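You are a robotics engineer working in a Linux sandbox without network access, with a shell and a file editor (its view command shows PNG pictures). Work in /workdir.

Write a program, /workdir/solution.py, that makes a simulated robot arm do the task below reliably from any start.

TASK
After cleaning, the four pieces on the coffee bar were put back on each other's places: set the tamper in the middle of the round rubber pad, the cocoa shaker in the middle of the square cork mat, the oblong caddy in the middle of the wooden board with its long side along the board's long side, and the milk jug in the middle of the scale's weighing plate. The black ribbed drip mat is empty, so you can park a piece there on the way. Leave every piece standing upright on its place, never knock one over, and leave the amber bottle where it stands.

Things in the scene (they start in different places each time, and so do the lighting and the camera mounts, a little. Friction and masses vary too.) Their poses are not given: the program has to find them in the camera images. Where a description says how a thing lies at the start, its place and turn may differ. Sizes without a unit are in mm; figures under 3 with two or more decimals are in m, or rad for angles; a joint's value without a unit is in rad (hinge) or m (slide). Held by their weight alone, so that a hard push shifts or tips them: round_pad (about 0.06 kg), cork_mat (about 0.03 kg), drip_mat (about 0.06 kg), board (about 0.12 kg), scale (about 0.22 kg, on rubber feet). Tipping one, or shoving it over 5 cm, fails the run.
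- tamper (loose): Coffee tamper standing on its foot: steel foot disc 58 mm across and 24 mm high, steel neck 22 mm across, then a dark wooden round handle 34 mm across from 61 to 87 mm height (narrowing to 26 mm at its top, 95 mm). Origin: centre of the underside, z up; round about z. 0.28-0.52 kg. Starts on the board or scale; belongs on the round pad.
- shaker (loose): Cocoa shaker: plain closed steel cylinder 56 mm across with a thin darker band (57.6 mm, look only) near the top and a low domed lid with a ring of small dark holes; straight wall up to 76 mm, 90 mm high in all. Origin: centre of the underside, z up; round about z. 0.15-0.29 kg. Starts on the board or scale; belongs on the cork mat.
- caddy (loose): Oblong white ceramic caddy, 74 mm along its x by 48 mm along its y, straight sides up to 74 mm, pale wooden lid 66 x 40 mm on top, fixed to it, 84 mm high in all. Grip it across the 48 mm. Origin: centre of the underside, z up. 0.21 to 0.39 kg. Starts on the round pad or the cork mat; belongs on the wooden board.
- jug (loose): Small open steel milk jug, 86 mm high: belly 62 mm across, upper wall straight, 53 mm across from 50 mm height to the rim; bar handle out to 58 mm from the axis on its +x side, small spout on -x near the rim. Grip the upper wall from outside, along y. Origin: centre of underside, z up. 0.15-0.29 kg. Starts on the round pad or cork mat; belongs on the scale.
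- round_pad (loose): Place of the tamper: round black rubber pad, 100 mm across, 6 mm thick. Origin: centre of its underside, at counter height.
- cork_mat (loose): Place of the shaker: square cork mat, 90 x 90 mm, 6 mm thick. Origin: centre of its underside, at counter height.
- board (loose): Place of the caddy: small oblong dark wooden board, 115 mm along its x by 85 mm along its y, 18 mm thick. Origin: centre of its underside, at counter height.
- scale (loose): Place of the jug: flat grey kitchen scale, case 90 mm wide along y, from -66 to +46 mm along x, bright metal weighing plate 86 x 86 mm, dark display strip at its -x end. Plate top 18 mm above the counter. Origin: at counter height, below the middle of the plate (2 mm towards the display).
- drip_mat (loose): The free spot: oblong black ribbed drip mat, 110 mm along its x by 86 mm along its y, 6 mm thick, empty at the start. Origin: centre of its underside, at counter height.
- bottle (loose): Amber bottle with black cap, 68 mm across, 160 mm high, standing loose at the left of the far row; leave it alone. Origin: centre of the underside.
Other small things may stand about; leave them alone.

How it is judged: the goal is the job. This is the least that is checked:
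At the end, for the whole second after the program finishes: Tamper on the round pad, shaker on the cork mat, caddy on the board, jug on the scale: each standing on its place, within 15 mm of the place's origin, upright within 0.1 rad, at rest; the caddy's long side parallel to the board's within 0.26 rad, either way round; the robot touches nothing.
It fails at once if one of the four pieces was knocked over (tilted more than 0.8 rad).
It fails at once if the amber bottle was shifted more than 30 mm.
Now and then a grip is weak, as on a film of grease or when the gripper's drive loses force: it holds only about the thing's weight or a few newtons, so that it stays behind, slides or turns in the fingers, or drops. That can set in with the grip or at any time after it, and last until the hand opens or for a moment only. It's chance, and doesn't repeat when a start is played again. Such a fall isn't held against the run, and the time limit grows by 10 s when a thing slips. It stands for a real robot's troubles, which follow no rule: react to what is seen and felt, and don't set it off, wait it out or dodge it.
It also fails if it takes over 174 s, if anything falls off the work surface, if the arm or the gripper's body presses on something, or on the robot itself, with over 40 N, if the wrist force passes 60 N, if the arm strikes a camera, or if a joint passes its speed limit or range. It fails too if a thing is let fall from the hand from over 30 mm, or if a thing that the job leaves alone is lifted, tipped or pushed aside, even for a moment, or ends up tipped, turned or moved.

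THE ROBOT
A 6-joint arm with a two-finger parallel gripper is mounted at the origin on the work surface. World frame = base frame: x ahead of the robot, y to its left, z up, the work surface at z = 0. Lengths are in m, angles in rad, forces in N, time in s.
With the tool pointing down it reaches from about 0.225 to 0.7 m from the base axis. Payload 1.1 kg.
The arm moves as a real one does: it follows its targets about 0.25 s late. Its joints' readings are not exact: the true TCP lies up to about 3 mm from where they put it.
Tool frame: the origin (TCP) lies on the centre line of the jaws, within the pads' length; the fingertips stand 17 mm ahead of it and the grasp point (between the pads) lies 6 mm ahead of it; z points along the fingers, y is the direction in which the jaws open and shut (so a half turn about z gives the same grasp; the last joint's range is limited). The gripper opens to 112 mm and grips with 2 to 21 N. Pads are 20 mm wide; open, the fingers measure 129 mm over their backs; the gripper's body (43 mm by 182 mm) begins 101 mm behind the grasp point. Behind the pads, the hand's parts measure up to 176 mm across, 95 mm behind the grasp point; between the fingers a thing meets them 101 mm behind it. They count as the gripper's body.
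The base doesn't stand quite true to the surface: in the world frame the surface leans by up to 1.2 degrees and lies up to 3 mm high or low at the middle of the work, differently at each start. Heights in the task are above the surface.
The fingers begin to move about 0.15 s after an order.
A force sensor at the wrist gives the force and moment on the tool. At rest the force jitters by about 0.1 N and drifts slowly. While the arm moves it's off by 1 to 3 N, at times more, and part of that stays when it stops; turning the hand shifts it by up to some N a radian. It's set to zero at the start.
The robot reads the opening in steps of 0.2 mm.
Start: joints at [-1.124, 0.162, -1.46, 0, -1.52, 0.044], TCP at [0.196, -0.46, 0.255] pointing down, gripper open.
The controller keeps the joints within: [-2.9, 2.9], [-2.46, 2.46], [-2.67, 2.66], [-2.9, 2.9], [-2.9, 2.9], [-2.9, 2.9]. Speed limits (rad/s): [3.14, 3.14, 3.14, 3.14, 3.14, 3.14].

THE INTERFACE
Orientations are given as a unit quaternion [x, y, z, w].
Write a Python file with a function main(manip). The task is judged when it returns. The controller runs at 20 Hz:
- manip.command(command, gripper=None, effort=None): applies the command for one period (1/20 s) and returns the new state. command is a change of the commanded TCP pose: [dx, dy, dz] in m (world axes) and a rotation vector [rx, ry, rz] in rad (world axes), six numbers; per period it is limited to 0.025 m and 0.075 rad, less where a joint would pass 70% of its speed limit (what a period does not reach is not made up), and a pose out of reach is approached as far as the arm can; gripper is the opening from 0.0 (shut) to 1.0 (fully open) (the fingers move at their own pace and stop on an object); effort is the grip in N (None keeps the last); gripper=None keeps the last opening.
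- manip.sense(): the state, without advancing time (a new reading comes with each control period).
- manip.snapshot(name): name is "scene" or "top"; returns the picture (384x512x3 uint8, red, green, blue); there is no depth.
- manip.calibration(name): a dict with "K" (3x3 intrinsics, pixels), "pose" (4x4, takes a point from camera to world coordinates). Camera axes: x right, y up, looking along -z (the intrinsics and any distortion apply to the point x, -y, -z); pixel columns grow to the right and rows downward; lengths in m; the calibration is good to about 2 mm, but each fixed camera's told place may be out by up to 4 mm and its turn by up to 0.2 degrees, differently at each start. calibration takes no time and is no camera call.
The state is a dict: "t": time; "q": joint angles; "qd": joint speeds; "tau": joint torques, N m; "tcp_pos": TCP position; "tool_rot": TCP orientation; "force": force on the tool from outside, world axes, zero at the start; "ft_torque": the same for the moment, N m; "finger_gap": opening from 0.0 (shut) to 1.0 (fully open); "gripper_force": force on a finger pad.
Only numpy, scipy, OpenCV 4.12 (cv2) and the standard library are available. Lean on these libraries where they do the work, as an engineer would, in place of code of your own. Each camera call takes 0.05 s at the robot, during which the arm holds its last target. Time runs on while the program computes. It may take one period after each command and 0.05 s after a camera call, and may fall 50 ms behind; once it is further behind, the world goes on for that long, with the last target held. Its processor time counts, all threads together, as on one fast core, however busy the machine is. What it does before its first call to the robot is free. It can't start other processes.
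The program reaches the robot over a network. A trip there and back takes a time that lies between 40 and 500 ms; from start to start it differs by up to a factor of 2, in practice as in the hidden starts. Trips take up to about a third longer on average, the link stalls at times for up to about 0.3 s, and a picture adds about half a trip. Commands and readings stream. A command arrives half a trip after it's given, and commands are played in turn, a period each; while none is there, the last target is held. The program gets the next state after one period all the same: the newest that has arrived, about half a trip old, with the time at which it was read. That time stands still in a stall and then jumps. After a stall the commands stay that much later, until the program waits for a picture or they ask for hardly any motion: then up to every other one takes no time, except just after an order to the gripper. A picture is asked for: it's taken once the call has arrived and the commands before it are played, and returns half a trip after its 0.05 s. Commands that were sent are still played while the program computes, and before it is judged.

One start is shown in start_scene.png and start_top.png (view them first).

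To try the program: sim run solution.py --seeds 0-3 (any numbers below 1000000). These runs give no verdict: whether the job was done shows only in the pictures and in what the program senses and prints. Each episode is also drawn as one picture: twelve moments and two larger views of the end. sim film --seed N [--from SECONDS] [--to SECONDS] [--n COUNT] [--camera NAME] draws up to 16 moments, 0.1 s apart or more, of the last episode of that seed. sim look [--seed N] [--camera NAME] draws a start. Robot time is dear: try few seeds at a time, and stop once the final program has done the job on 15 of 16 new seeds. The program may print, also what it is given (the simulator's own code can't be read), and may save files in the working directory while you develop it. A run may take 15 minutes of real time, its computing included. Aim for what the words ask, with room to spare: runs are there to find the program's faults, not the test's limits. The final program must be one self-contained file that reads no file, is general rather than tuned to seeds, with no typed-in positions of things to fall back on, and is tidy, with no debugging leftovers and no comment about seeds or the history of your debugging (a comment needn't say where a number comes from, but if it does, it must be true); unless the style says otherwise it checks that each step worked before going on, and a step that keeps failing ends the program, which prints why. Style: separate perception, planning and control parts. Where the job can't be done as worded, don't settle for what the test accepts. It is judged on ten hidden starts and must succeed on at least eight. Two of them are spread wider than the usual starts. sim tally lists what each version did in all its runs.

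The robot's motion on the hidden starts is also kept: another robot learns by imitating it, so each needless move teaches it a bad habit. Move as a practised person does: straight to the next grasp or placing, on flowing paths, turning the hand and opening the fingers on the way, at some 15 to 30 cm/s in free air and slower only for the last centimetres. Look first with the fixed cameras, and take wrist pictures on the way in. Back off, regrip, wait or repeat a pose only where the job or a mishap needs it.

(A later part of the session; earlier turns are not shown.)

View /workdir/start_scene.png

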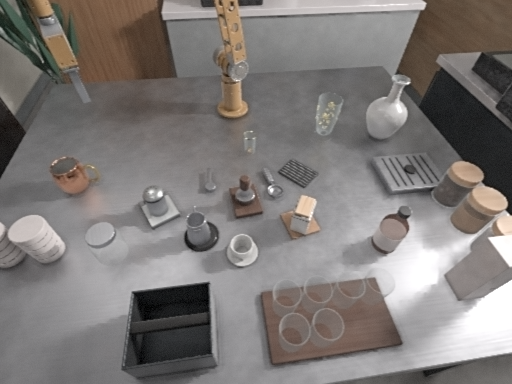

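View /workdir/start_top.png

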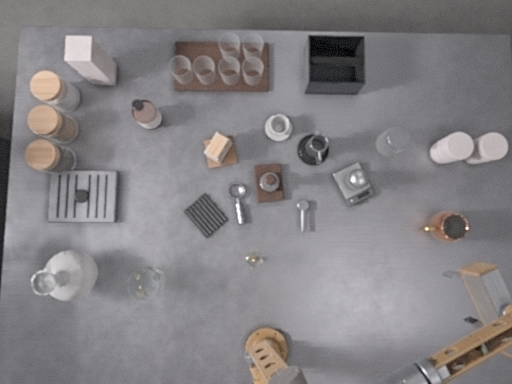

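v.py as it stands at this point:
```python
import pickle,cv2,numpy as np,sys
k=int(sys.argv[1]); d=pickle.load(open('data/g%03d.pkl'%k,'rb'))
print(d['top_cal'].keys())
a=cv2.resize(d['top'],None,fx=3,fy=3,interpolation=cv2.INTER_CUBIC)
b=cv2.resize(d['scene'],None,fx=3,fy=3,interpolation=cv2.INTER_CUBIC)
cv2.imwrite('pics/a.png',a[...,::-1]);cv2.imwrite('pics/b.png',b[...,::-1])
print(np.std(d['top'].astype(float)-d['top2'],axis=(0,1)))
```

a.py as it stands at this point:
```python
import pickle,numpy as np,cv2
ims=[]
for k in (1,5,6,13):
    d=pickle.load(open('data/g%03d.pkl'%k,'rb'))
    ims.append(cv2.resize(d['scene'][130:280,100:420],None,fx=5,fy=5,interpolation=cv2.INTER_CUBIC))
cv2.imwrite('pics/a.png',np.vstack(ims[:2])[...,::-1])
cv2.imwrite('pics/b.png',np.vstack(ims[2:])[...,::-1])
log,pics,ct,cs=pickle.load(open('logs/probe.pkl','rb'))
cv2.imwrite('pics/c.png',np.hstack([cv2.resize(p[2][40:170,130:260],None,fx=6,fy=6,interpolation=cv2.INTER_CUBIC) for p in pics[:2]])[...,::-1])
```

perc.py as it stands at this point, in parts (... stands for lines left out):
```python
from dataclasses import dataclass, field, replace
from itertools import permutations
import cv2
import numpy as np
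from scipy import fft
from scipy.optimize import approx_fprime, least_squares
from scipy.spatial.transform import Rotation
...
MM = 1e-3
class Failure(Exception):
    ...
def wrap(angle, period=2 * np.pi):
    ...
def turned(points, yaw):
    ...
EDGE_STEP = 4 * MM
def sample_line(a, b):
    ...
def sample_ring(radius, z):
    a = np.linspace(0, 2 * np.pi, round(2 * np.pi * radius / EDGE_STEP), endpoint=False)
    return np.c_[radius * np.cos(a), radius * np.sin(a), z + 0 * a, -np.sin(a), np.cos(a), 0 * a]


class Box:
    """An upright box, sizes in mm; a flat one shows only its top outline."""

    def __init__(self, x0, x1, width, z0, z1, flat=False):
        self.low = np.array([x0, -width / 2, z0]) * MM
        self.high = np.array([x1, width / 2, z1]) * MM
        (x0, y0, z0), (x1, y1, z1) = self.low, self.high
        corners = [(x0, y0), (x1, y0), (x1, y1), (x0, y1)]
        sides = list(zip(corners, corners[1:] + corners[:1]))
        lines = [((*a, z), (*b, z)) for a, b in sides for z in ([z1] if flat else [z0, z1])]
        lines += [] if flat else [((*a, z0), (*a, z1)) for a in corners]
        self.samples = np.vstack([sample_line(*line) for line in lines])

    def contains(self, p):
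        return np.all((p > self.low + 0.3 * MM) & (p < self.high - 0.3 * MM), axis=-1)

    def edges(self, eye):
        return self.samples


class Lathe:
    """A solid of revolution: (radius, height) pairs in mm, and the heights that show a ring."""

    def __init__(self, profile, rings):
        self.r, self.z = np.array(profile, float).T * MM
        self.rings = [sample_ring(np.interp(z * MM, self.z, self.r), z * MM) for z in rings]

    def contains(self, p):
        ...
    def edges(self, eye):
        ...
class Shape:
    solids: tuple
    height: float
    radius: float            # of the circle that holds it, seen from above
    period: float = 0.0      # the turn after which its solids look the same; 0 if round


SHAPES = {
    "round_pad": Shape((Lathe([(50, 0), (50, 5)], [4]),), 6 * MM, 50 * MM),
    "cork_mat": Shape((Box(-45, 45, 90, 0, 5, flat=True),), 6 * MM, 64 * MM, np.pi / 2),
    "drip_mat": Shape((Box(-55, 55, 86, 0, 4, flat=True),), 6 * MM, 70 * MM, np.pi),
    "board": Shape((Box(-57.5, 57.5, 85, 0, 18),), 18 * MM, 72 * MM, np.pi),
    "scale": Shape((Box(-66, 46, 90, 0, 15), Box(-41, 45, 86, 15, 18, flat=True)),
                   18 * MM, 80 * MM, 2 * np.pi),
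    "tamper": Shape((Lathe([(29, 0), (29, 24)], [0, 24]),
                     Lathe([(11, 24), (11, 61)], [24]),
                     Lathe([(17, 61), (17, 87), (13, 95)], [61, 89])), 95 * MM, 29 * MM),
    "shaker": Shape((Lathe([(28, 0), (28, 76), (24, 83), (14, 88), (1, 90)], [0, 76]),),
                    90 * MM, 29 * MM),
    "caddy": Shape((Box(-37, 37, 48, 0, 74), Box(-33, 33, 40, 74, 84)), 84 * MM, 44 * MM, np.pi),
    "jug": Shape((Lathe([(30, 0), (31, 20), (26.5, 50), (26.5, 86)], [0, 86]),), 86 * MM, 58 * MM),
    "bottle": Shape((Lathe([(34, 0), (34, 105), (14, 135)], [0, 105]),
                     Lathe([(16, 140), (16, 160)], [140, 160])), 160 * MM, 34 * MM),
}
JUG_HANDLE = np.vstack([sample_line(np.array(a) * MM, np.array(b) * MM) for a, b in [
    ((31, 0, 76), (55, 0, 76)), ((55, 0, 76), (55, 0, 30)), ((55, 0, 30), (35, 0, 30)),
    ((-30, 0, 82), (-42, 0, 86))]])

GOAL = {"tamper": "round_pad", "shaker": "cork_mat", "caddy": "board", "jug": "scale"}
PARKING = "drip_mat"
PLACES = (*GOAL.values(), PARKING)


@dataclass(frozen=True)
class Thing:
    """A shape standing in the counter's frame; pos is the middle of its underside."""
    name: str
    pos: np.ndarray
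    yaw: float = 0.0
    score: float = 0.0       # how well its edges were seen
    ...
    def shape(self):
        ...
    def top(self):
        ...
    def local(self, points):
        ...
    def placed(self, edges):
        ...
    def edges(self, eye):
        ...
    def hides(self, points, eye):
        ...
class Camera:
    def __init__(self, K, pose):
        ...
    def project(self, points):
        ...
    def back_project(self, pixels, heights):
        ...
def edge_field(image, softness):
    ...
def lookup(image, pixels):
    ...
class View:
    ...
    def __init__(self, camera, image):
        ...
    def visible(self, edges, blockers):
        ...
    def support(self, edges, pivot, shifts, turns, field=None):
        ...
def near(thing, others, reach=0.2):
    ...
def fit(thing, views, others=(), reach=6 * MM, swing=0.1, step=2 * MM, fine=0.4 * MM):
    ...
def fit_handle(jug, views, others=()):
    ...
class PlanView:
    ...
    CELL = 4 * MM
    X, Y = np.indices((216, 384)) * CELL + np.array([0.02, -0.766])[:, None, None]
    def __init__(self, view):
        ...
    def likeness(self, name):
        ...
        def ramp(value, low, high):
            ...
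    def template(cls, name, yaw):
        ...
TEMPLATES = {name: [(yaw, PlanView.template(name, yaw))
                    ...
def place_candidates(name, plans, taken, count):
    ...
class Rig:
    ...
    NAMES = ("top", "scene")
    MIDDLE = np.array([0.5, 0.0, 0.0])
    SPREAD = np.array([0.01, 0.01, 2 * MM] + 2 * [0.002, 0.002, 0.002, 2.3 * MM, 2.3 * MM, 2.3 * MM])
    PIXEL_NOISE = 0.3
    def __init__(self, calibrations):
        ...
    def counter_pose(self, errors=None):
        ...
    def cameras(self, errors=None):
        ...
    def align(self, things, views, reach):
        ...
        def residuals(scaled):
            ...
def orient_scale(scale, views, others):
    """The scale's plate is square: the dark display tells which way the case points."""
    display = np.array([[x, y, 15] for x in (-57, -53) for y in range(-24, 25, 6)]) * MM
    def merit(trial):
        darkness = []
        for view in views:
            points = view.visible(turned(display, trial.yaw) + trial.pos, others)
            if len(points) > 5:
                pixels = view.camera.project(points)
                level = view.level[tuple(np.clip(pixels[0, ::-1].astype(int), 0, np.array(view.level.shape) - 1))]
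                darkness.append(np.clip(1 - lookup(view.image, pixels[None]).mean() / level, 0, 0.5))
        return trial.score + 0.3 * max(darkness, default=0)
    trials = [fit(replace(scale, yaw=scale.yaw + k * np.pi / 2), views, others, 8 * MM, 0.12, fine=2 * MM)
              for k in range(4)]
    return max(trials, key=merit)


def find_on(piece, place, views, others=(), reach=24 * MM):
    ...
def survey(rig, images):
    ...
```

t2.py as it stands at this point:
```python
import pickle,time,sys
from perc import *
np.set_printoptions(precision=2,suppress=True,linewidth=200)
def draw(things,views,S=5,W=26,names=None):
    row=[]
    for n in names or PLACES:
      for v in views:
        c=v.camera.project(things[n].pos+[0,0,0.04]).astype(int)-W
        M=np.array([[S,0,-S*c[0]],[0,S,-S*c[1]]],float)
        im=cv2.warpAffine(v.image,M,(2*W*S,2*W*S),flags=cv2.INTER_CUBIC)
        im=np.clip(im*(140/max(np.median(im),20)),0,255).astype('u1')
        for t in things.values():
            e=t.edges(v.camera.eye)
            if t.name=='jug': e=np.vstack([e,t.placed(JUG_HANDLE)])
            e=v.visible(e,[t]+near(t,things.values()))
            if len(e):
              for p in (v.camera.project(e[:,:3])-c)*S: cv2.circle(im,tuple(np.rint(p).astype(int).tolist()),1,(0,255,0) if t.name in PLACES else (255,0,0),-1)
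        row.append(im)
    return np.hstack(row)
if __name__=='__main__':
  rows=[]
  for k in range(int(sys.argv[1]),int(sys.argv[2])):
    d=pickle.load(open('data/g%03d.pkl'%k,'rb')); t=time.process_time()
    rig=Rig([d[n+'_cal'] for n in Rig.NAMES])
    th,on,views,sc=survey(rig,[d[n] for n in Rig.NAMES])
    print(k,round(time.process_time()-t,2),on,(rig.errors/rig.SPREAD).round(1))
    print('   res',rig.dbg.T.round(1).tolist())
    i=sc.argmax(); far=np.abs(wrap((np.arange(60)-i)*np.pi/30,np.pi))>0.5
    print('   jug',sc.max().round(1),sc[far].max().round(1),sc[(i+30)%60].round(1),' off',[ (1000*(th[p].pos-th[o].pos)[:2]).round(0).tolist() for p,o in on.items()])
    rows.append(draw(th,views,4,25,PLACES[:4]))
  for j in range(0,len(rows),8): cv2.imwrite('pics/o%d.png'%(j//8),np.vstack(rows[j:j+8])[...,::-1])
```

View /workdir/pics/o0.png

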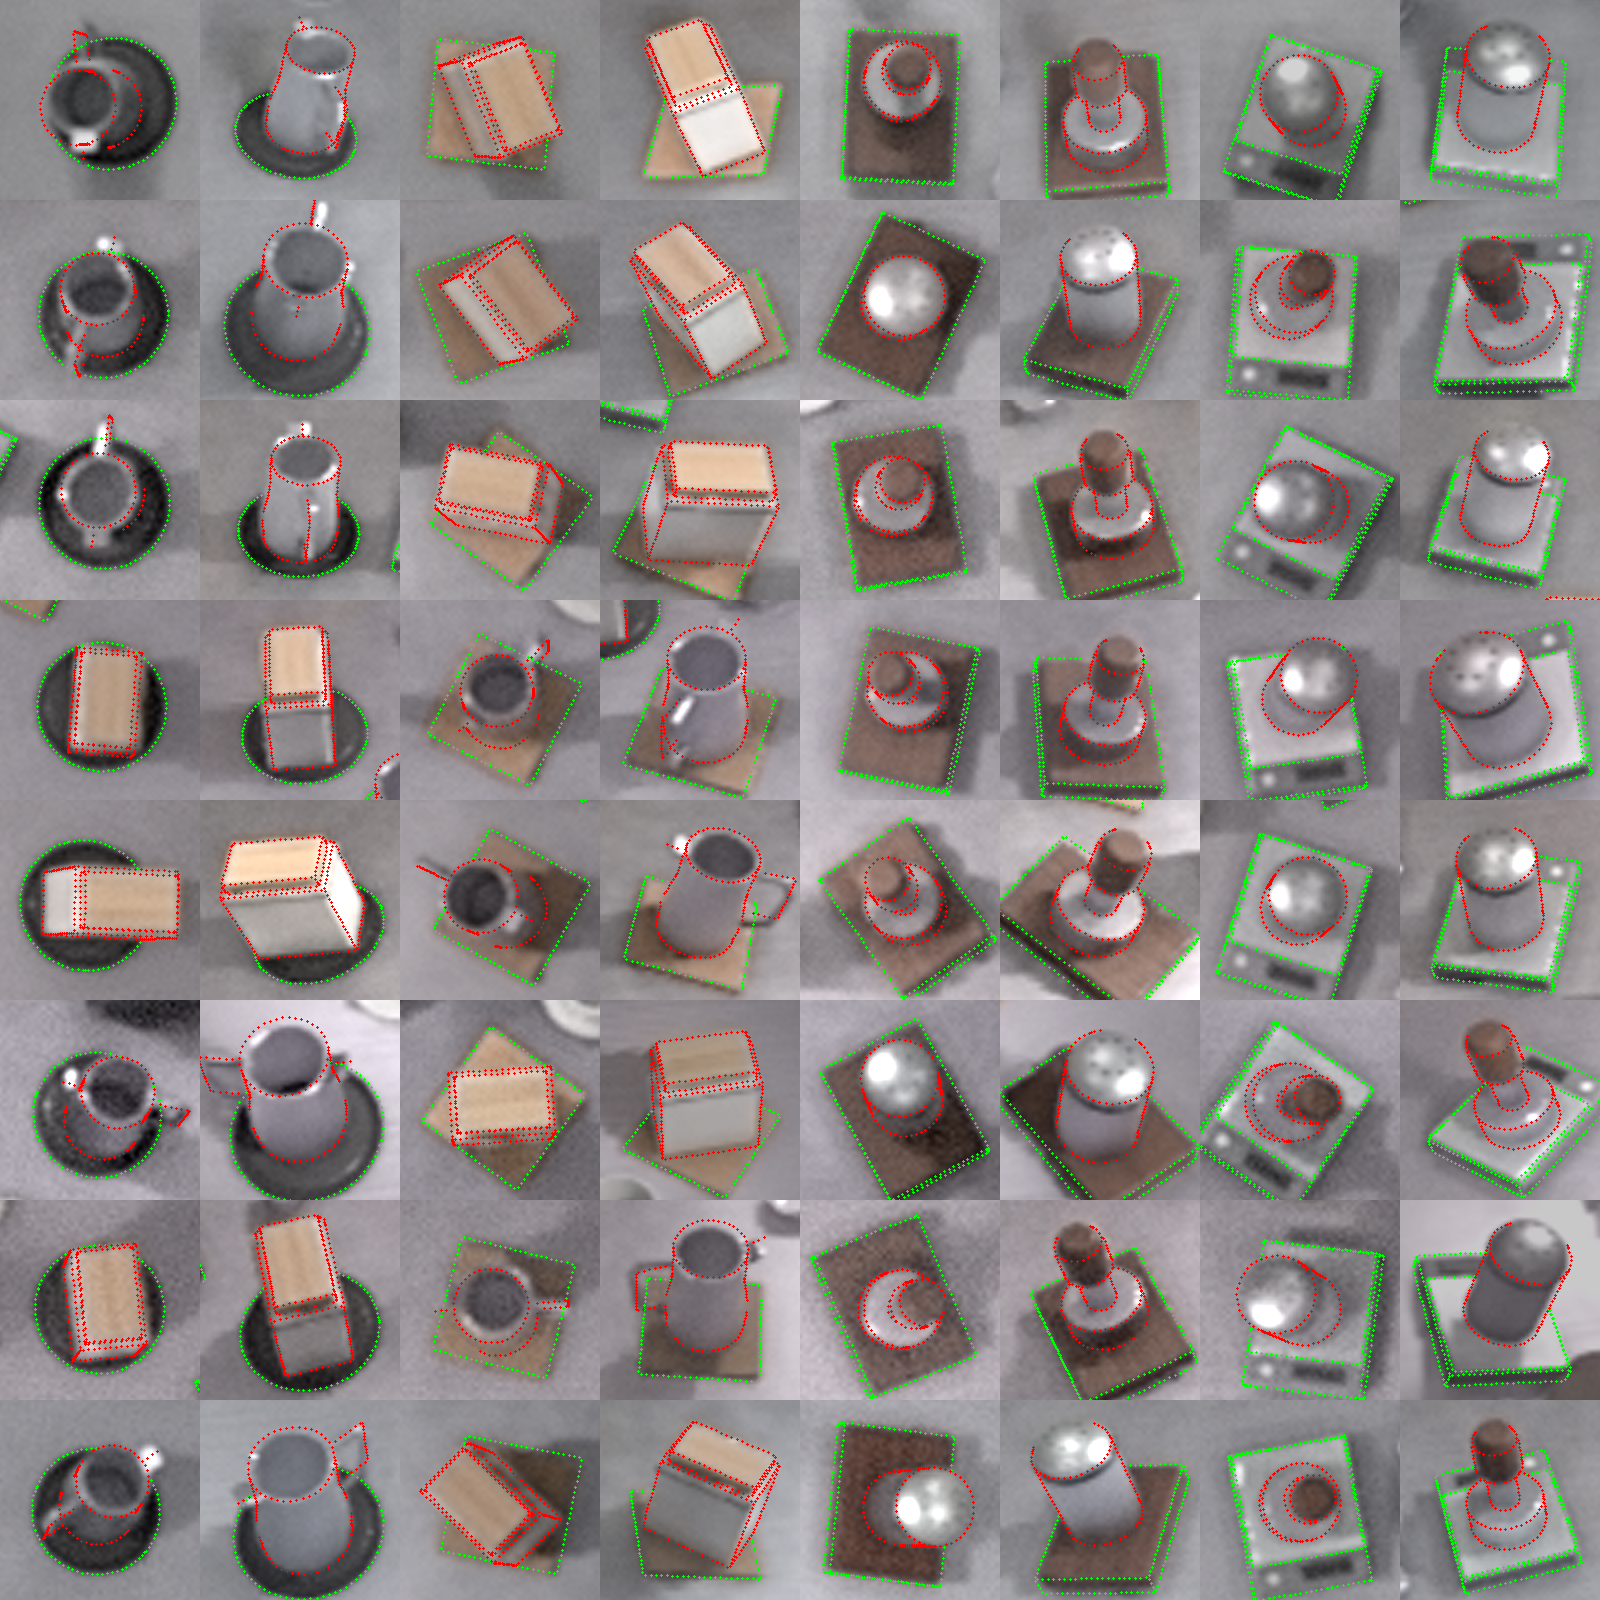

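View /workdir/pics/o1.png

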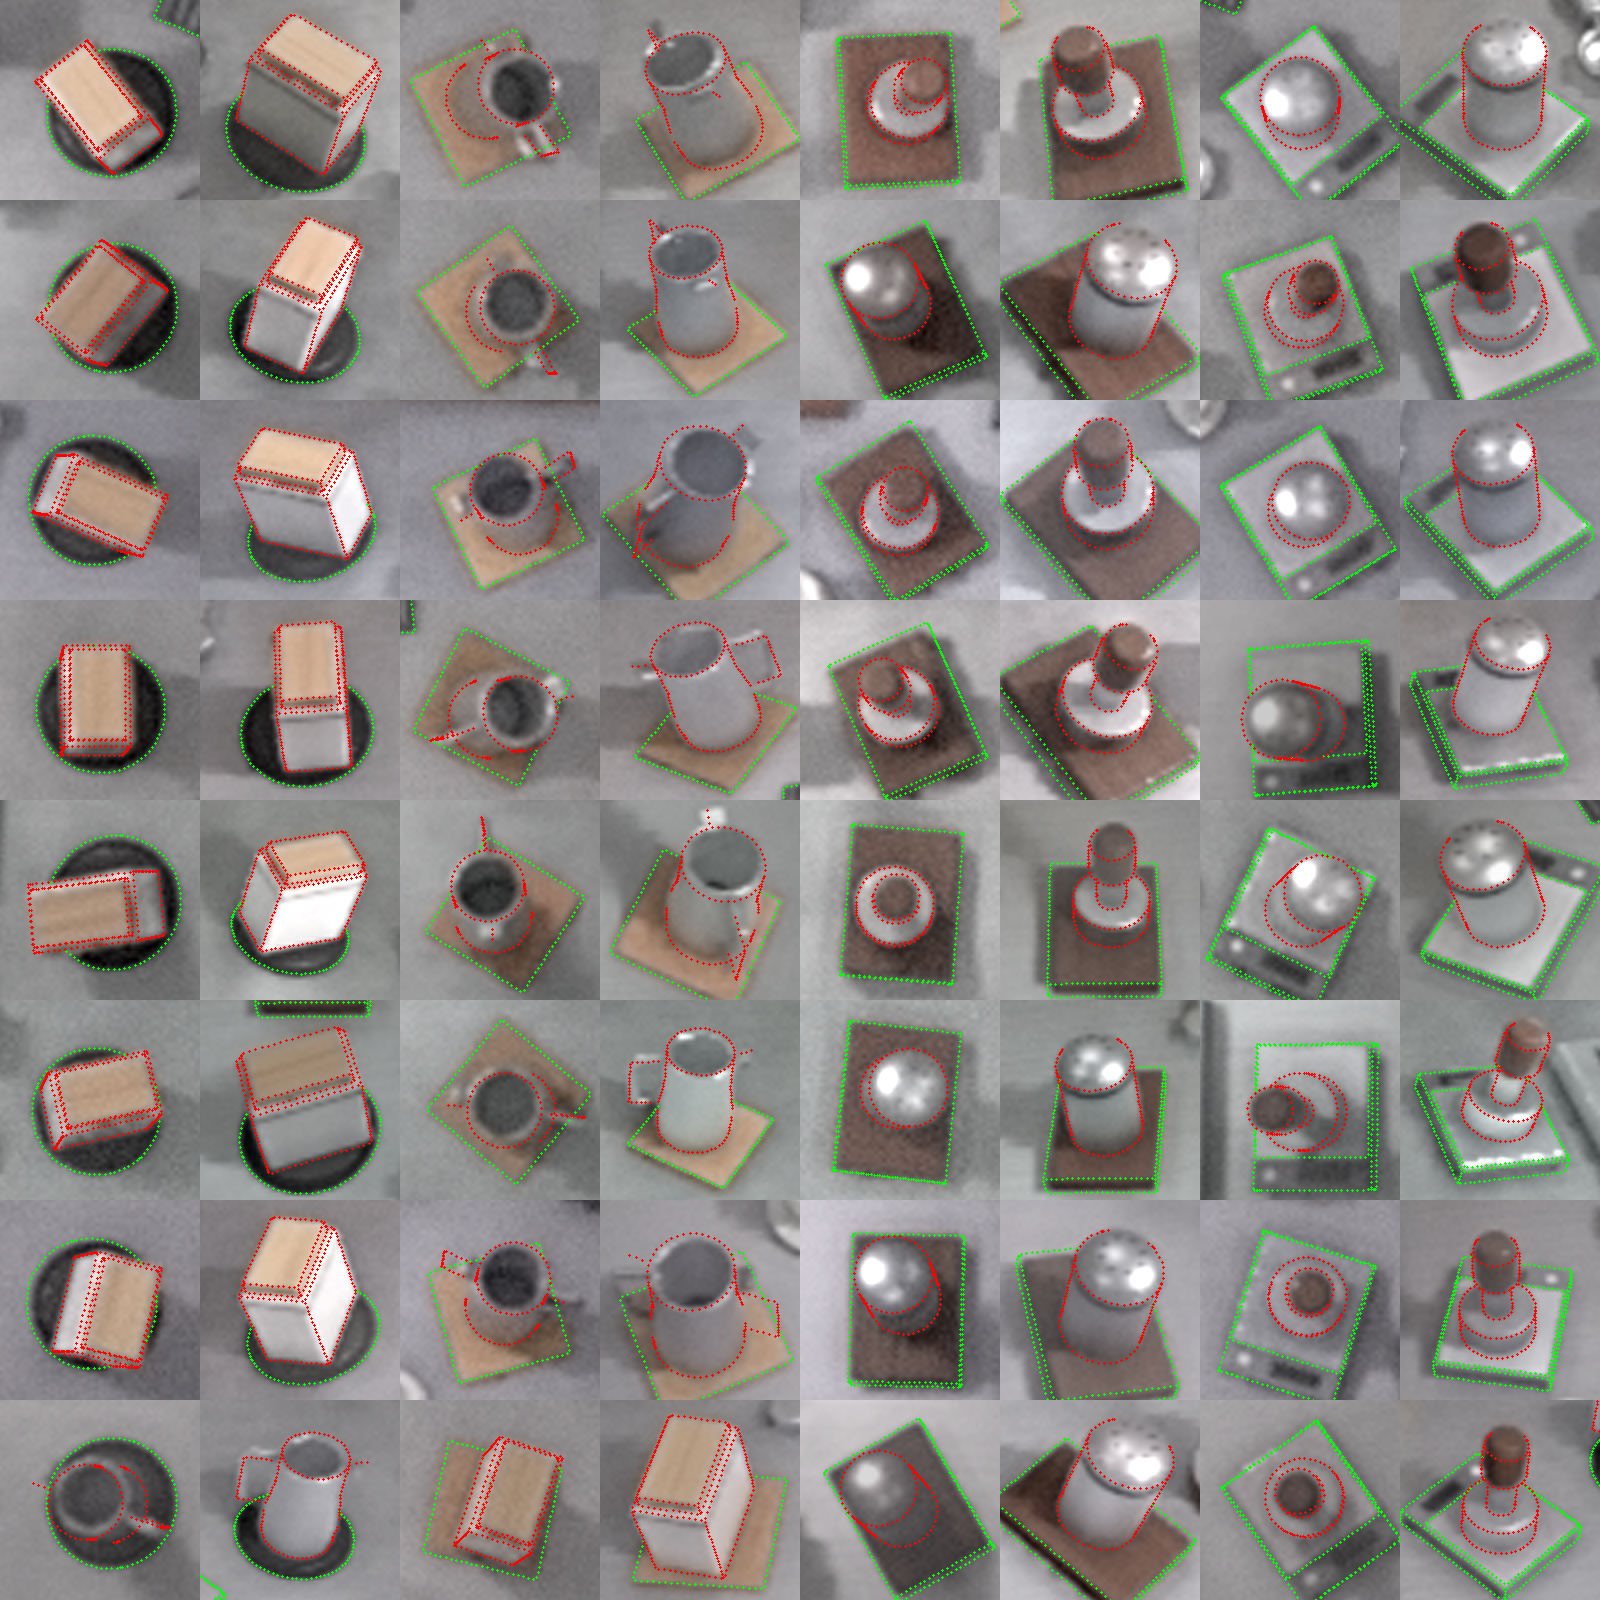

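```bash
cd /workdir; sed -i "/print('   ',name/d" perc.py; cat > t3.py <<'E'
import pickle
from perc import *
import matplotlib; matplotlib.use('Agg'); import matplotlib.pyplot as plt
E
python3 t3.py; cat > t3.py <<'E'
import pickle
from perc import *
D=[]
for k in range(16):
    d=pickle.load(open('data/g%03d.pkl'%k,'rb'))
    rig=Rig([d[n+'_cal'] for n in Rig.NAMES])
    th,on,views,sc=survey(rig,[d[n] for n in Rig.NAMES]); D.append((th,views))
# mean appearance on the vertical plane through the axis, facing the scene camera; and on planes through the jug handle
def plane(name,vi,mode):
    acc=[];g=[]
    for th,views in D:
        t=th[name]; v=views[vi]
        if mode=='face':
            e=v.camera.eye-t.pos; a=np.arctan2(e[1],e[0])+np.pi/2
        else: a=t.yaw
        U,V=np.meshgrid(np.arange(-80,80,.4)*MM,np.arange(110,-50,-.4)*MM)
        if mode in('face','handle'):
            if mode=='handle':
                e=v.camera.eye-t.pos
                if abs(np.sin(np.arctan2(e[1],e[0])-a))<0.6: continue
            P=np.dstack([U,0*U,V])
        else: P=np.dstack([U,V-30*MM,0*U+mode*MM])
        px=np.ascontiguousarray(v.camera.project(turned(P,a)+t.pos))
        im=cv2.remap(v.image,px,None,cv2.INTER_CUBIC).astype(float); acc.append(im*130/np.median(im))
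        g.append(np.linalg.norm(cv2.remap(v.field,px,None,cv2.INTER_LINEAR),axis=2))
    out=np.vstack([np.mean(acc,0),np.dstack([np.mean(g,0)*350]*3)]).clip(0,255).astype('u1')
    out[::25,::25]=(255,0,0); out[:,200][::5]=(0,255,0)
    out[275 if isinstance(mode,str) else 200][::5]=(0,255,0)
    return out
r1=np.hstack([plane('jug',1,'handle'),plane('jug',0,84),plane('scale',0,16),plane('scale',1,16)])
r2=np.hstack([plane('jug',1,'face'),plane('shaker',1,'face'),plane('caddy',0,84),plane('board',1,18)])
cv2.imwrite('pics/a.png',np.vstack([r1,r2])[...,::-1])
np.set_printoptions(linewidth=220)
for name,rs,zs in (('jug',range(21,34),list(range(0,12,2))+list(range(78,92,2))),('shaker',range(24,33),list(range(0,6,2))+list(range(64,84,2))),('tamper',range(9,33,2),[0,3,18,21,24,27,58,61,64,85,88,91,94])):
    print(name,list(rs))
    for z in zs:
        row=[]
        for r in rs:
            m=l=0
            for th,views in D:
                t=th[name]
                for v in views:
                    e=t.placed(sample_ring(r*MM,z*MM))
                    if z<70 or name=='shaker':
                        c=(v.camera.eye-t.pos)[:2]; e=e[(e[:,:2]-t.pos[:2])@c>0]
                    a,b=v.support(e,t.pos,np.zeros((1,3)),np.zeros(1)); m+=a.item(); l+=b.item()
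            row.append(int(100*m/l))
        print(z,row)
E
python3 t3.py
```

View /workdir/pics/a.png

```text
jug [21, 22, 23, 24, 25, 26, 27, 28, 29, 30, 31, 32, 33]
0 [28, 31, 33, 35, 37, 38, 39, 39, 38, 36, 33, 29, 26]
2 [27, 29, 32, 34, 36, 38, 39, 39, 39, 37, 35, 31, 28]
4 [25, 28, 31, 33, 35, 37, 38, 39, 39, 38, 36, 33, 30]
6 [24, 27, 30, 32, 34, 36, 38, 39, 39, 39, 37, 35, 31]
8 [23, 25, 28, 31, 33, 35, 37, 38, 39, 39, 38, 36, 33]
10 [21, 24, 27, 29, 32, 34, 36, 37, 38, 38, 38, 36, 34]
78 [42, 42, 40, 39, 36, 34, 32, 28, 24, 20, 15, 12, 9]
80 [46, 45, 44, 41, 38, 35, 31, 28, 23, 18, 14, 11, 9]
82 [48, 48, 46, 43, 40, 36, 32, 27, 22, 17, 13, 10, 8]
84 [48, 48, 46, 44, 41, 37, 33, 27, 21, 16, 12, 9, 7]
86 [47, 46, 45, 43, 41, 38, 33, 27, 21, 15, 11, 9, 7]
88 [44, 44, 43, 42, 40, 37, 32, 27, 21, 16, 12, 9, 8]
90 [42, 42, 40, 39, 37, 34, 31, 26, 21, 17, 13, 10, 9]
shaker [24, 25, 26, 27, 28, 29, 30, 31, 32]
0 [32, 36, 39, 40, 41, 40, 37, 34, 30]
2 [31, 35, 38, 40, 41, 40, 38, 35, 32]
4 [31, 34, 37, 40, 41, 41, 39, 37, 33]
64 [39, 38, 39, 39, 39, 36, 33, 29, 25]
66 [42, 39, 38, 37, 37, 36, 35, 32, 28]
68 [46, 43, 39, 37, 35, 34, 34, 32, 30]
70 [49, 47, 44, 40, 36, 33, 31, 31, 30]
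72 [49, 49, 48, 45, 40, 34, 30, 28, 28]
74 [47, 49, 49, 48, 45, 39, 33, 28, 26]
76 [44, 47, 48, 48, 47, 43, 37, 31, 26]
78 [41, 43, 45, 47, 47, 44, 40, 34, 29]
80 [37, 40, 42, 44, 45, 44, 41, 37, 32]
82 [33, 36, 38, 40, 42, 42, 40, 37, 33]
tamper [9, 11, 13, 15, 17, 19, 21, 23, 25, 27, 29, 31]
0 [20, 23, 26, 27, 27, 25, 26, 28, 35, 41, 43, 38]
3 [19, 21, 24, 27, 28, 27, 28, 30, 34, 40, 43, 41]
18 [38, 37, 33, 27, 20, 16, 17, 26, 39, 49, 51, 44]
21 [40, 42, 38, 32, 23, 16, 14, 21, 34, 47, 52, 48]
24 [39, 43, 42, 36, 27, 19, 14, 17, 28, 43, 52, 50]
27 [34, 42, 43, 39, 31, 21, 14, 15, 24, 37, 48, 50]
58 [34, 47, 54, 53, 42, 25, 8, 1, 4, 9, 14, 18]
61 [27, 41, 51, 53, 46, 32, 14, 3, 3, 7, 11, 14]
64 [21, 34, 45, 50, 46, 35, 20, 7, 4, 6, 9, 11]
85 [17, 20, 26, 33, 35, 30, 22, 16, 12, 12, 13, 12]
88 [22, 25, 30, 35, 35, 29, 20, 13, 10, 10, 11, 11]
91 [26, 31, 34, 35, 34, 27, 18, 11, 8, 7, 9, 10]
94 [30, 34, 35, 34, 30, 24, 15, 10, 7, 6, 7, 8]
Traceback (most recent call last):
  File "/workdir/t3.py", line 3, in <module>
    import matplotlib; matplotlib.use('Agg'); import matplotlib.pyplot as plt
    ^^^^^^^^^^^^^^^^^
ModuleNotFoundError: No module named 'matplotlib'
```

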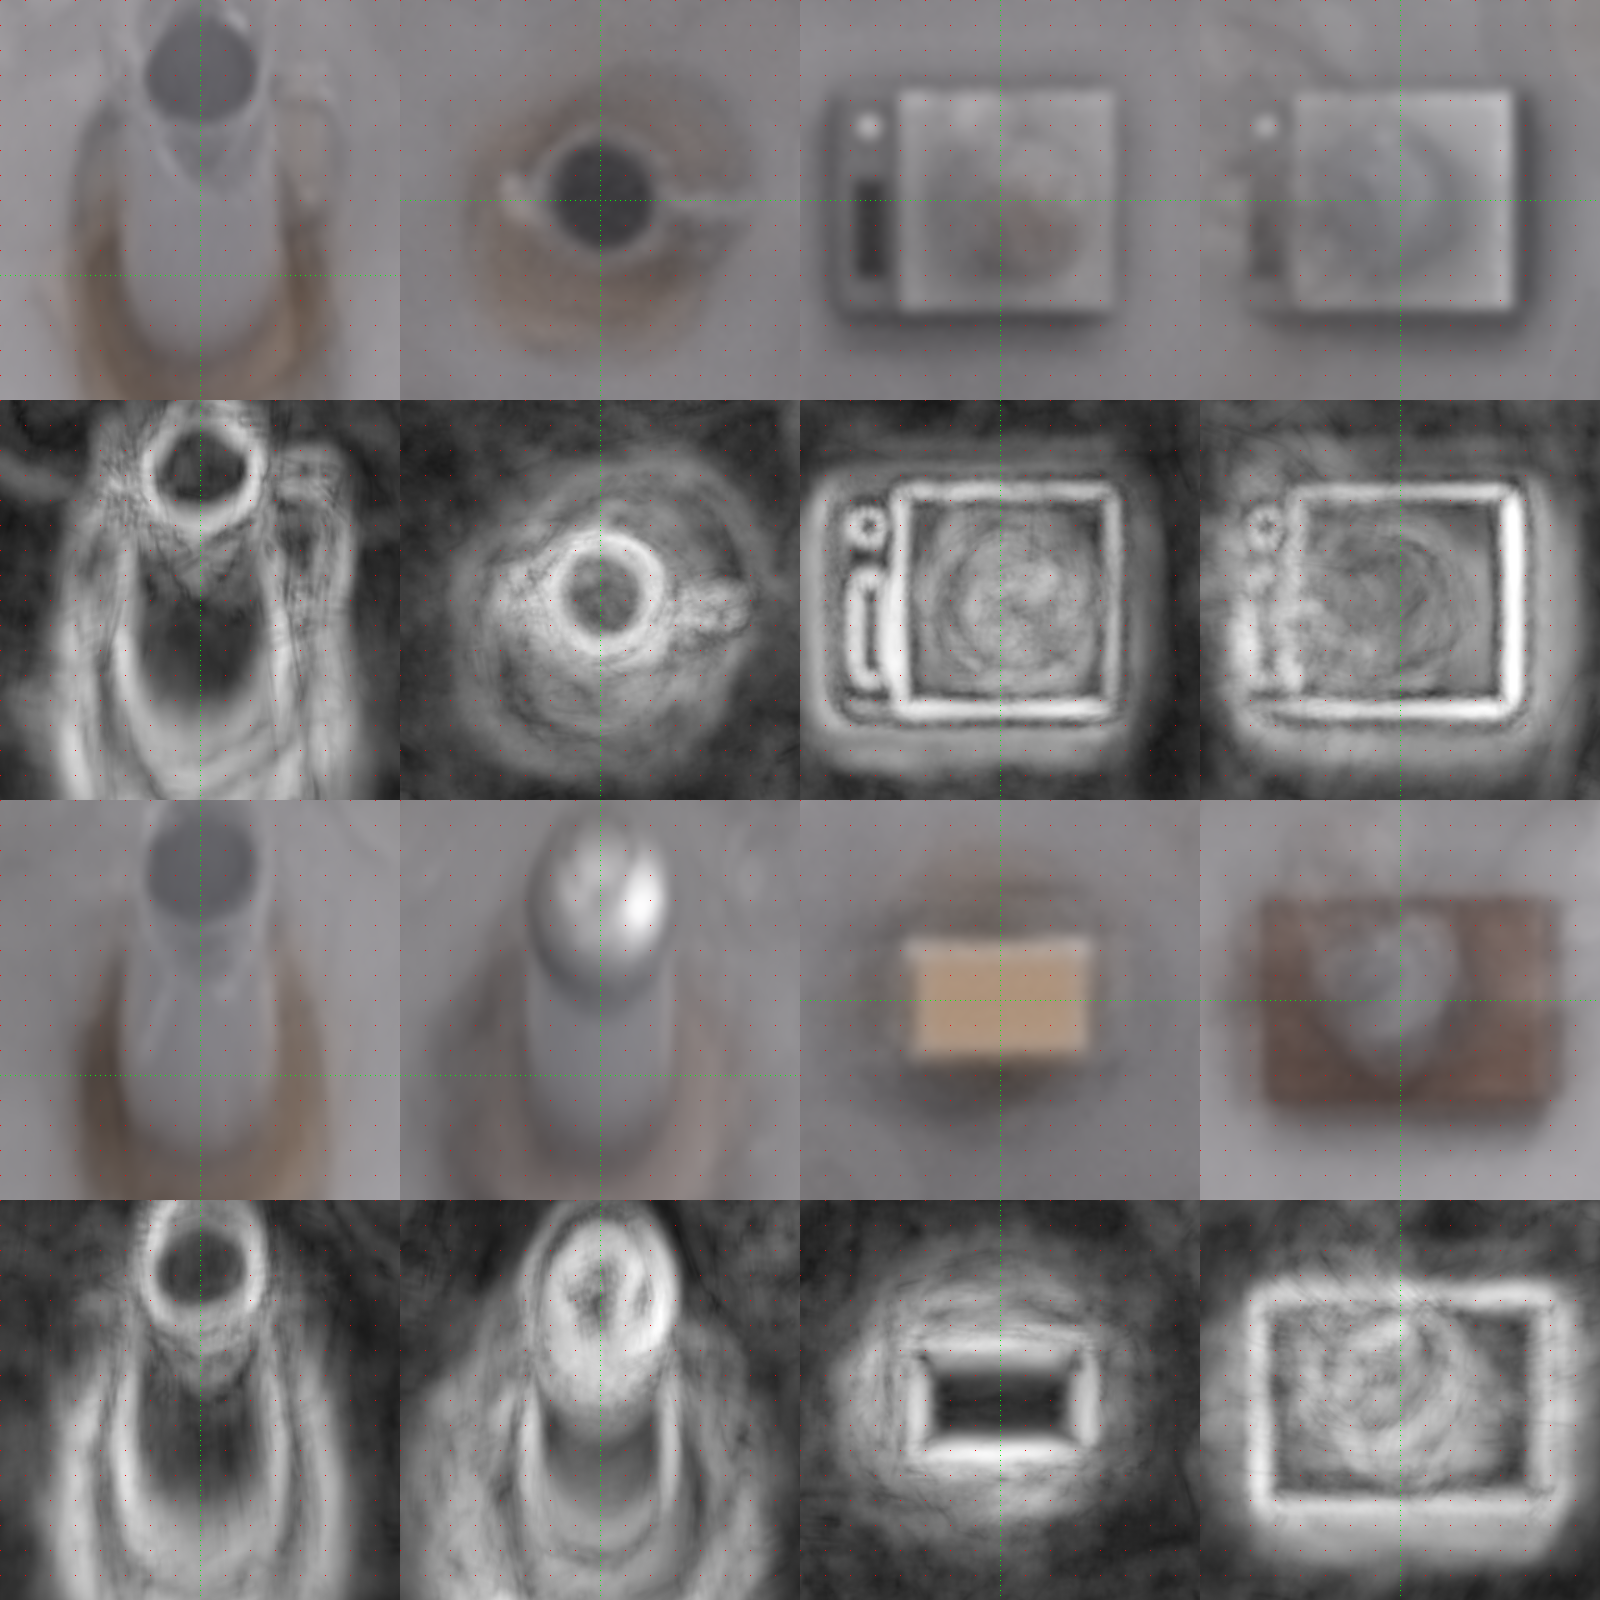

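```bash
cd /workdir; cat > a.py <<'E'
import pickle,numpy as np
from scipy.optimize import least_squares
from scipy.spatial.transform import Rotation as R
from scipy.signal import lfilter
np.set_printoptions(precision=4,suppress=True,linewidth=200)
log,pics,ct,cs=pickle.load(open('logs/probe.pkl','rb'))
q=np.array([s['q'] for s in log]);P=np.array([s['tcp_pos'] for s in log]);Z=R.from_quat([s['tool_rot'] for s in log]).apply([0,0,1])
def f(x):
    h,l1,l2,l3,o,a,e=x
    W=P-l3*Z; r=W[:,0]*np.cos(q[:,0])+W[:,1]*np.sin(q[:,0]); lat=-W[:,0]*np.sin(q[:,0])+W[:,1]*np.cos(q[:,0])
    b=q[:,1]-q[:,2]
    return np.r_[a+l1*np.sin(q[:,1])+l2*np.sin(b)+e*np.cos(b)-r,h+l1*np.cos(q[:,1])+l2*np.cos(b)-e*np.sin(b)-W[:,2],lat-o]
r=least_squares(f,[.15,.4,.4,.3,0,0,0]);print(r.x,np.abs(r.fun).max())
C=np.array([s['cmd'] for s in log]);t=np.array([s['t'] for s in log])
for a,b in((0,60),(102,250),(252,300)):
  def g(x):
    tt=np.arange(0,(b-a)*.05+1,.005); out=[]
    for k in range(3):
        c=np.interp(tt-x[0],np.arange(b-a)*.05,C[a:b,k]-C[a,k])
        for tau in x[1:3]:
            al=np.exp(-.005/abs(tau)); c=lfilter([1-al],[1,-al],c)
        out.append(np.interp(t[a:b]-t[a+3]+.15,tt,c)+C[a,k]+x[3+k]-P[a:b,k])
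    return np.concatenate(out)
  r=least_squares(g,[.2,.1,.05,0,0,0]);print(r.x,np.abs(r.fun).max())
E
python3 a.py
python3 - <<'E'
s=open('/workdir/perc.py').read()
s=s.replace('''"""A solid of revolution: (radius, height) pairs in mm, and the heights that show a ring."""''','''"""A solid of revolution; its profile and the rings it shows are (radius, height) in mm."""''')
s=s.replace("[sample_ring(np.interp(z * MM, self.z, self.r), z * MM) for z in rings]","[sample_ring(r * MM, z * MM) for r, z in rings]")
s=s.replace("def __init__(self, x0, x1, width, z0, z1, flat=False):\n        self.low = np.array([x0, -width / 2, z0]) * MM\n        self.high = np.array([x1, width / 2, z1]) * MM",
"def __init__(self, x, y, z, flat=False):\n        self.low, self.high = np.array([x, y, z], float).T * MM")
i=s.index('SHAPES = {'); j=s.index('GOAL = ')
s=s[:i]+'''SHAPES = {
    "round_pad": Shape((Lathe([(50, 0), (50, 4)], [(50, 4)]),), 6 * MM, 50 * MM),
    "cork_mat": Shape((Box((-45, 45), (-45, 45), (0, 4), flat=True),), 6 * MM, 64 * MM, np.pi / 2),
    "drip_mat": Shape((Box((-55, 55), (-43, 43), (0, 4), flat=True),), 6 * MM, 70 * MM, np.pi),
    "board": Shape((Box((-57.5, 57.5), (-42.5, 42.5), (0, 18)),), 18 * MM, 72 * MM, np.pi),
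    "scale": Shape((Box((-66, 46), (-45, 45), (0, 15), flat=True),      # case
                    Box((-41, 45), (-43, 43), (15, 18), flat=True),     # plate
                    Box((-59, -47), (-32, 8), (15, 16), flat=True)),    # display
                   18 * MM, 80 * MM, 2 * np.pi),
    "tamper": Shape((Lathe([(29, 0), (29, 24)], [(29, 0), (29, 23)]),
                     Lathe([(11, 24), (11, 61)], [(11, 24)]),
                     Lathe([(16, 61), (17, 86), (13, 95)], [(16, 61), (16.5, 88)])), 95 * MM, 29 * MM),
    "shaker": Shape((Lathe([(28, 0), (28, 74), (27, 77), (23, 84), (14, 88), (1, 90)],
                           [(28, 0), (27, 77)]),), 90 * MM, 29 * MM),
    "caddy": Shape((Box((-37, 37), (-24, 24), (0, 74)), Box((-33, 33), (-20, 20), (74, 84), flat=True)),
                   84 * MM, 44 * MM, np.pi),
    "jug": Shape((Lathe([(28, 0), (31, 10), (31, 24), (26.5, 50), (26.5, 85)], [(28, 0), (21.5, 85)]),),
                 86 * MM, 58 * MM),
    "bottle": Shape((Lathe([(34, 0), (34, 105), (14, 135)], [(34, 0), (32, 108)]),
                     Lathe([(16, 140), (16, 160)], [(16, 140), (16, 160)])), 160 * MM, 34 * MM),
}
JUG_HANDLE = np.vstack([sample_line(np.array(a) * MM, np.array(b) * MM) for a, b in [
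    ((33, 0, 74), (53, 0, 74)), ((54, 0, 72), (54, 0, 32)), ((53, 0, 29), (37, 0, 29))]])
JUG_SPOUT = np.vstack([sample_line(np.array([-31, y, 83]) * MM, np.array([-39, y, 85]) * MM)
                       for y in (-6, 6)])

'''+s[j:]
s=s.replace("for y in range(-24, 25, 6)]","for y in range(-28, 5, 4)]").replace("for x in (-57, -53)","for x in (-55, -51)")
open('/workdir/perc.py','w').write(s)
E
sed -i "s/    print('   res'.*/    print('   res',np.abs(rig.dbg).mean().round(2),np.abs(rig.dbg).max(1).round(1), np.array([t.score for t in th.values()]))/; s/    rows.append/    pickle.dump((th,on,rig.cameras()),open('logs\/s%d.pkl'%k,'wb'));rows.append/" t2.py; python3 -m cProfile -s cumtime t2.py 0 16 | head -85 | cut -c1-170
```

```text
[ 0.2249  0.3736  0.3989  0.2985 -0.0212  0.0419  0.0187] 0.012213427505740726
[ 0.2427  0.1388  0.0001 -0.0007 -0.0016  0.0005] 0.0017286529923542515
[ 0.2017  0.1855 -0.0001 -0.0018 -0.0013 -0.0003] 0.003808655810743966
[ 0.1976  0.0848  0.0846 -0.0014 -0.0018  0.0001] 0.0010051025625869014
0 2.83 {'jug': 'round_pad', 'caddy': 'cork_mat', 'tamper': 'board', 'shaker': 'scale'} [-0.2  1.4 -0.4 -0.8 -0.7 -0.1  0.6 -0.6  0.   0.6  0.4 -0.2 -0.5  0.7  0.5]
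   res 0.39 [0.5 0.5 0.1 0.6 0.3 0.7 0.8 0.1 1.4] [0.54 0.66 0.45 0.55 0.4  0.49 0.44 0.51 0.35]
   jug 0.3 -3.1 -7.0  off [[2.0, 4.0], [3.0, 4.0], [17.0, -0.0], [-1.0, -2.0]]
1 2.41 {'jug': 'round_pad', 'caddy': 'cork_mat', 'shaker': 'board', 'tamper': 'scale'} [ 0.7  0.4  0.8 -0.2  0.8 -0.2 -0.8 -0.3  0.2 -0.  -1.1 -0.   0.9  0.4 -1.1]
   res 0.43 [0.3 0.5 2.2 0.5 0.5 0.4 0.5 0.2 1.1] [0.59 0.66 0.36 0.55 0.51 0.55 0.47 0.59 0.4 ]
   jug 8.4 -3.4 -9.2  off [[-2.0, 1.0], [1.0, -1.0], [3.0, 2.0], [6.0, 5.0]]
2 2.84 {'jug': 'round_pad', 'caddy': 'cork_mat', 'tamper': 'board', 'shaker': 'scale'} [ 1.2 -1.2  0.1  0.4  0.6  0.3 -0.5  0.3 -0.8 -0.4  0.3 -0.2  0.6 -0.2  0.7]
   res 0.39 [1.1 0.2 0.4 0.1 0.4 0.3 1.2 0.1 0.5] [0.55 0.67 0.4  0.54 0.5  0.58 0.41 0.45 0.35]
   jug 4.3 -5.2 -9.9  off [[5.0, -2.0], [6.0, 1.0], [6.0, 6.0], [2.0, -1.0]]
3 2.82 {'caddy': 'round_pad', 'jug': 'cork_mat', 'tamper': 'board', 'shaker': 'scale'} [ 0.2  0.3  0.4  0.2 -0.2  0.2  0.1  0.2  0.6 -0.1 -0.4 -0.1 -0.  -0.1 -1. ]
   res 0.4 [1.2 0.1 1.  0.6 0.5 0.2 0.4 0.6 0.3] [0.44 0.64 0.36 0.49 0.51 0.58 0.5  0.41 0.4 ]
   jug 2.2 -2.1 -6.4  off [[-0.0, -1.0], [3.0, 1.0], [12.0, -2.0], [8.0, -0.0]]
4 2.52 {'caddy': 'round_pad', 'jug': 'cork_mat', 'tamper': 'board', 'shaker': 'scale'} [ 0.6 -1.3 -0.2  0.4  0.1  0.5  0.1  0.4 -0.4 -0.3  0.5 -0.3 -0.  -0.3  0.6]
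   res 0.48 [0.3 0.6 1.  1.6 0.2 0.5 0.2 1.3 1.1] [0.54 0.66 0.4  0.47 0.49 0.56 0.51 0.47 0.4 ]
   jug 5.8 -1.0 -10.4  off [[0.0, -4.0], [-2.0, 5.0], [0.0, -3.0], [0.0, 1.0]]
5 2.94 {'jug': 'round_pad', 'caddy': 'cork_mat', 'shaker': 'board', 'tamper': 'scale'} [ 1.8 -0.7  0.  -0.1 -0.4  0.6  0.4 -0.1  0.6 -0.3  0.1 -0.7 -0.4  0.3 -0.6]
   res 0.51 [1.2 0.1 0.8 1.3 0.1 0.2 1.  0.7 0.6] [0.45 0.67 0.43 0.53 0.49 0.56 0.39 0.51 0.35]
   jug 3.5 -3.3 -1.9  off [[-4.0, -3.0], [-2.0, 2.0], [7.0, -2.0], [1.0, 7.0]]
6 2.84 {'caddy': 'round_pad', 'jug': 'cork_mat', 'tamper': 'board', 'shaker': 'scale'} [ 0.3  0.9 -0.   0.2 -0.2  0.3  0.2  0.4 -0.1 -0.1  0.1 -0.1 -0.1 -0.3  0.1]
   res 0.26 [0.7 0.2 0.6 0.4 0.1 0.5 0.5 0.1 0.6] [0.59 0.66 0.42 0.55 0.49 0.52 0.51 0.51 0.47]
   jug 5.3 -2.1 -7.5  off [[-2.0, 1.0], [-4.0, 3.0], [-4.0, -0.0], [-3.0, 6.0]]
7 2.41 {'jug': 'round_pad', 'caddy': 'cork_mat', 'shaker': 'board', 'tamper': 'scale'} [-0.1 -0.1 -0.4  0.1 -0.5  0.4  0.5  0.1 -0.1  0.   0.6 -0.3 -0.4 -0.1  0.5]
   res 0.31 [0.1 0.3 1.3 0.1 0.2 0.1 0.8 0.2 1.2] [0.51 0.72 0.42 0.54 0.52 0.53 0.36 0.48 0.34]
   jug 4.4 -4.3 -3.9  off [[5.0, -1.0], [-3.0, 4.0], [-2.0, -4.0], [1.0, 1.0]]
8 2.6 {'caddy': 'round_pad', 'jug': 'cork_mat', 'tamper': 'board', 'shaker': 'scale'} [ 1.1  0.   0.2  0.3  0.   0.3 -0.1  0.3 -0.  -0.3 -0.  -0.1  0.1 -0.2 -0.2]
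   res 0.3 [0.1 0.1 1.9 0.2 0.2 0.4 0.4 0.2 0.5] [0.49 0.7  0.33 0.57 0.55 0.5  0.47 0.49 0.4 ]
   jug 3.2 -0.5 -11.1  off [[-5.0, 3.0], [4.0, 0.0], [2.0, -5.0], [-3.0, 1.0]]
9 2.65 {'caddy': 'round_pad', 'jug': 'cork_mat', 'shaker': 'board', 'tamper': 'scale'} [-0.   0.6  0.5  0.1  0.5  0.  -0.5  0.1 -0.1 -0.  -0.5  0.   0.6 -0.  -0.4]
   res 0.36 [0.2 0.9 0.4 1.4 0.3 0.3 0.3 0.2 0.4] [0.57 0.63 0.37 0.51 0.52 0.5  0.52 0.44 0.42]
   jug 0.9 -1.2 -5.6  off [[-1.0, -1.0], [-1.0, -4.0], [5.0, 8.0], [-3.0, -2.0]]
10 2.86 {'caddy': 'round_pad', 'jug': 'cork_mat', 'tamper': 'board', 'shaker': 'scale'} [ 0.5  0.2  0.1  0.4 -0.4  0.6  0.4  0.6  0.4 -0.2 -0.1 -0.2 -0.4 -0.5 -0.5]
   res 0.46 [0.8 0.6 1.4 2.2 0.1 0.6 0.1 0.  0.4] [0.45 0.63 0.37 0.49 0.53 0.53 0.47 0.49 0.39]
   jug 0.7 0.1 -6.6  off [[-2.0, 4.0], [-1.0, -6.0], [-6.0, 3.0], [-2.0, -3.0]]
11 2.96 {'caddy': 'round_pad', 'jug': 'cork_mat', 'tamper': 'board', 'shaker': 'scale'} [ 0.  -0.2 -0.3 -0.2 -0.1  0.2  0.1 -0.1 -0.6  0.2  0.6 -0.3 -0.1  0.2  0.9]
   res 0.54 [0.1 0.1 0.7 3.  1.6 0.3 0.4 0.7 0.3] [0.64 0.73 0.35 0.45 0.34 0.58 0.48 0.5  0.42]
   jug 5.2 -3.9 -2.0  off [[1.0, 7.0], [-4.0, 7.0], [-1.0, 3.0], [-14.0, -1.0]]
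12 3.02 {'caddy': 'round_pad', 'jug': 'cork_mat', 'tamper': 'board', 'shaker': 'scale'} [-1.2 -1.  -0.1 -0.  -0.   0.3  0.  -0.1 -0.5  0.3  0.6 -0.3  0.   0.2  0.6]
   res 0.45 [0.4 0.5 1.4 0.5 0.5 1.  0.2 0.3 0.9] [0.63 0.67 0.42 0.53 0.49 0.51 0.55 0.57 0.33]
   jug 2.7 -2.4 -3.3  off [[-5.0, 0.0], [-1.0, 7.0], [-4.0, 6.0], [-1.0, -3.0]]
13 2.95 {'caddy': 'round_pad', 'jug': 'cork_mat', 'shaker': 'board', 'tamper': 'scale'} [ 0.2  0.3  0.2 -0.1  0.3 -0.2 -0.2 -0.1  0.1  0.  -0.4  0.1  0.2  0.2 -0.3]
   res 0.3 [0.2 0.3 0.6 0.1 0.9 0.2 0.1 0.  1.5] [0.65 0.65 0.39 0.6  0.39 0.47 0.54 0.53 0.31]
   jug 7.5 -1.9 -3.2  off [[1.0, 2.0], [-1.0, -5.0], [8.0, 1.0], [-7.0, 2.0]]
14 2.9 {'caddy': 'round_pad', 'jug': 'cork_mat', 'shaker': 'board', 'tamper': 'scale'} [-0.7 -1.   0.1 -0.1 -0.1  0.1  0.2 -0.1  0.1  0.2  0.2 -0.2 -0.1  0.1 -0.1]
   res 0.55 [0.4 1.5 1.6 2.4 0.4 0.3 0.1 0.8 0.1] [0.58 0.57 0.33 0.51 0.42 0.54 0.52 0.4  0.39]
   jug 3.6 -3.0 -2.1  off [[-6.0, -0.0], [5.0, -1.0], [8.0, 2.0], [5.0, -4.0]]
15 2.95 {'jug': 'round_pad', 'caddy': 'cork_mat', 'shaker': 'board', 'tamper': 'scale'} [ 1.1 -0.5 -0.2 -0.2 -0.3  0.3  0.3 -0.2 -0.2 -0.   0.6 -0.4 -0.2  0.3  0.5]
   res 0.69 [0.1 0.2 1.6 0.4 0.9 0.3 0.9 2.7 1.2] [0.6  0.69 0.4  0.62 0.35 0.57 0.42 0.38 0.32]
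   jug 4.9 -4.8 -7.7  off [[4.0, -2.0], [0.0, -3.0], [-6.0, 6.0], [1.0, -4.0]]
         6118543 function calls (6100089 primitive calls) in 48.493 seconds

   Ordered by: cumulative time

   ncalls  tottime  percall  cumtime  percall filename:lineno(function)
    512/1    0.010    0.000   48.527   48.527 {built-in method builtins.exec}
        1    0.008    0.008   48.527   48.527 t2.py:1(<module>)
       16    0.017    0.001   44.688    2.793 perc.py:425(survey)
     1722    0.509    0.000   35.513    0.021 perc.py:239(fit)
     8032   11.849    0.001   28.981    0.004 perc.py:219(support)
      274    0.006    0.000   19.095    0.070 perc.py:418(find_on)
     8585    0.027    0.000    8.507    0.001 perc.py:200(lookup)
    30022    0.175    0.000    7.238    0.000 perc.py:177(project)
    38639    5.863    0.000    5.863    0.000 {built-in method numpy.ascontiguousarray}
       77    0.006    0.000    5.710    0.074 perc.py:401(orient_scale)
      112    1.262    0.011    5.220    0.047 perc.py:326(place_candidates)
     9800    0.219    0.000    5.156    0.001 perc.py:213(visible)
     8617    4.958    0.001    4.958    0.001 {remap}
    16902    1.287    0.000    4.933    0.000 perc.py:157(hides)
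    30022    4.703    0.000    4.703    0.000 {perspectiveTransform}
       32    0.010    0.000    4.637    0.145 perc.py:377(align)
    83332    1.125    0.000    2.946    0.000 perc.py:22(turned)
     7538    0.078    0.000    2.718    0.000 perc.py:154(edges)
     1680    0.109    0.000    2.620    0.002 {built-in method builtins.sum}
     4848    0.520    0.000    2.510    0.001 perc.py:331(<genexpr>)
     5074    0.022    0.000    2.428    0.000 _backend.py:18(__ua_function__)
     5074    0.035    0.000    2.389    0.000 _basic_backend.py:52(_execute_nD)
       71    0.006    0.000    2.349    0.033 __init__.py:1(<module>)
       16    0.345    0.022    2.301    0.144 t2.py:4(draw)
     4848    0.005    0.000    2.204    0.000 _basic_backend.py:153(irfft2)
     4848    0.007    0.000    2.200    0.000 _basic_backend.py:147(irfftn)
     4848    0.050    0.000    2.155    0.000 basic.py:186(c2rn)
     4848    1.875    0.000    1.875    0.000 {built-in method scipy.fft._pocketfft.pypocketfft.c2r}
    97541    1.715    0.000    1.715    0.000 {method 'reduce' of 'numpy.ufunc' objects}
    47480    0.161    0.000    1.563    0.000 perc.py:148(local)
       32    0.001    0.000    1.413    0.044 _util.py:684(inner)
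       32    0.004    0.000    1.412    0.044 least_squares.py:266(least_squares)
```

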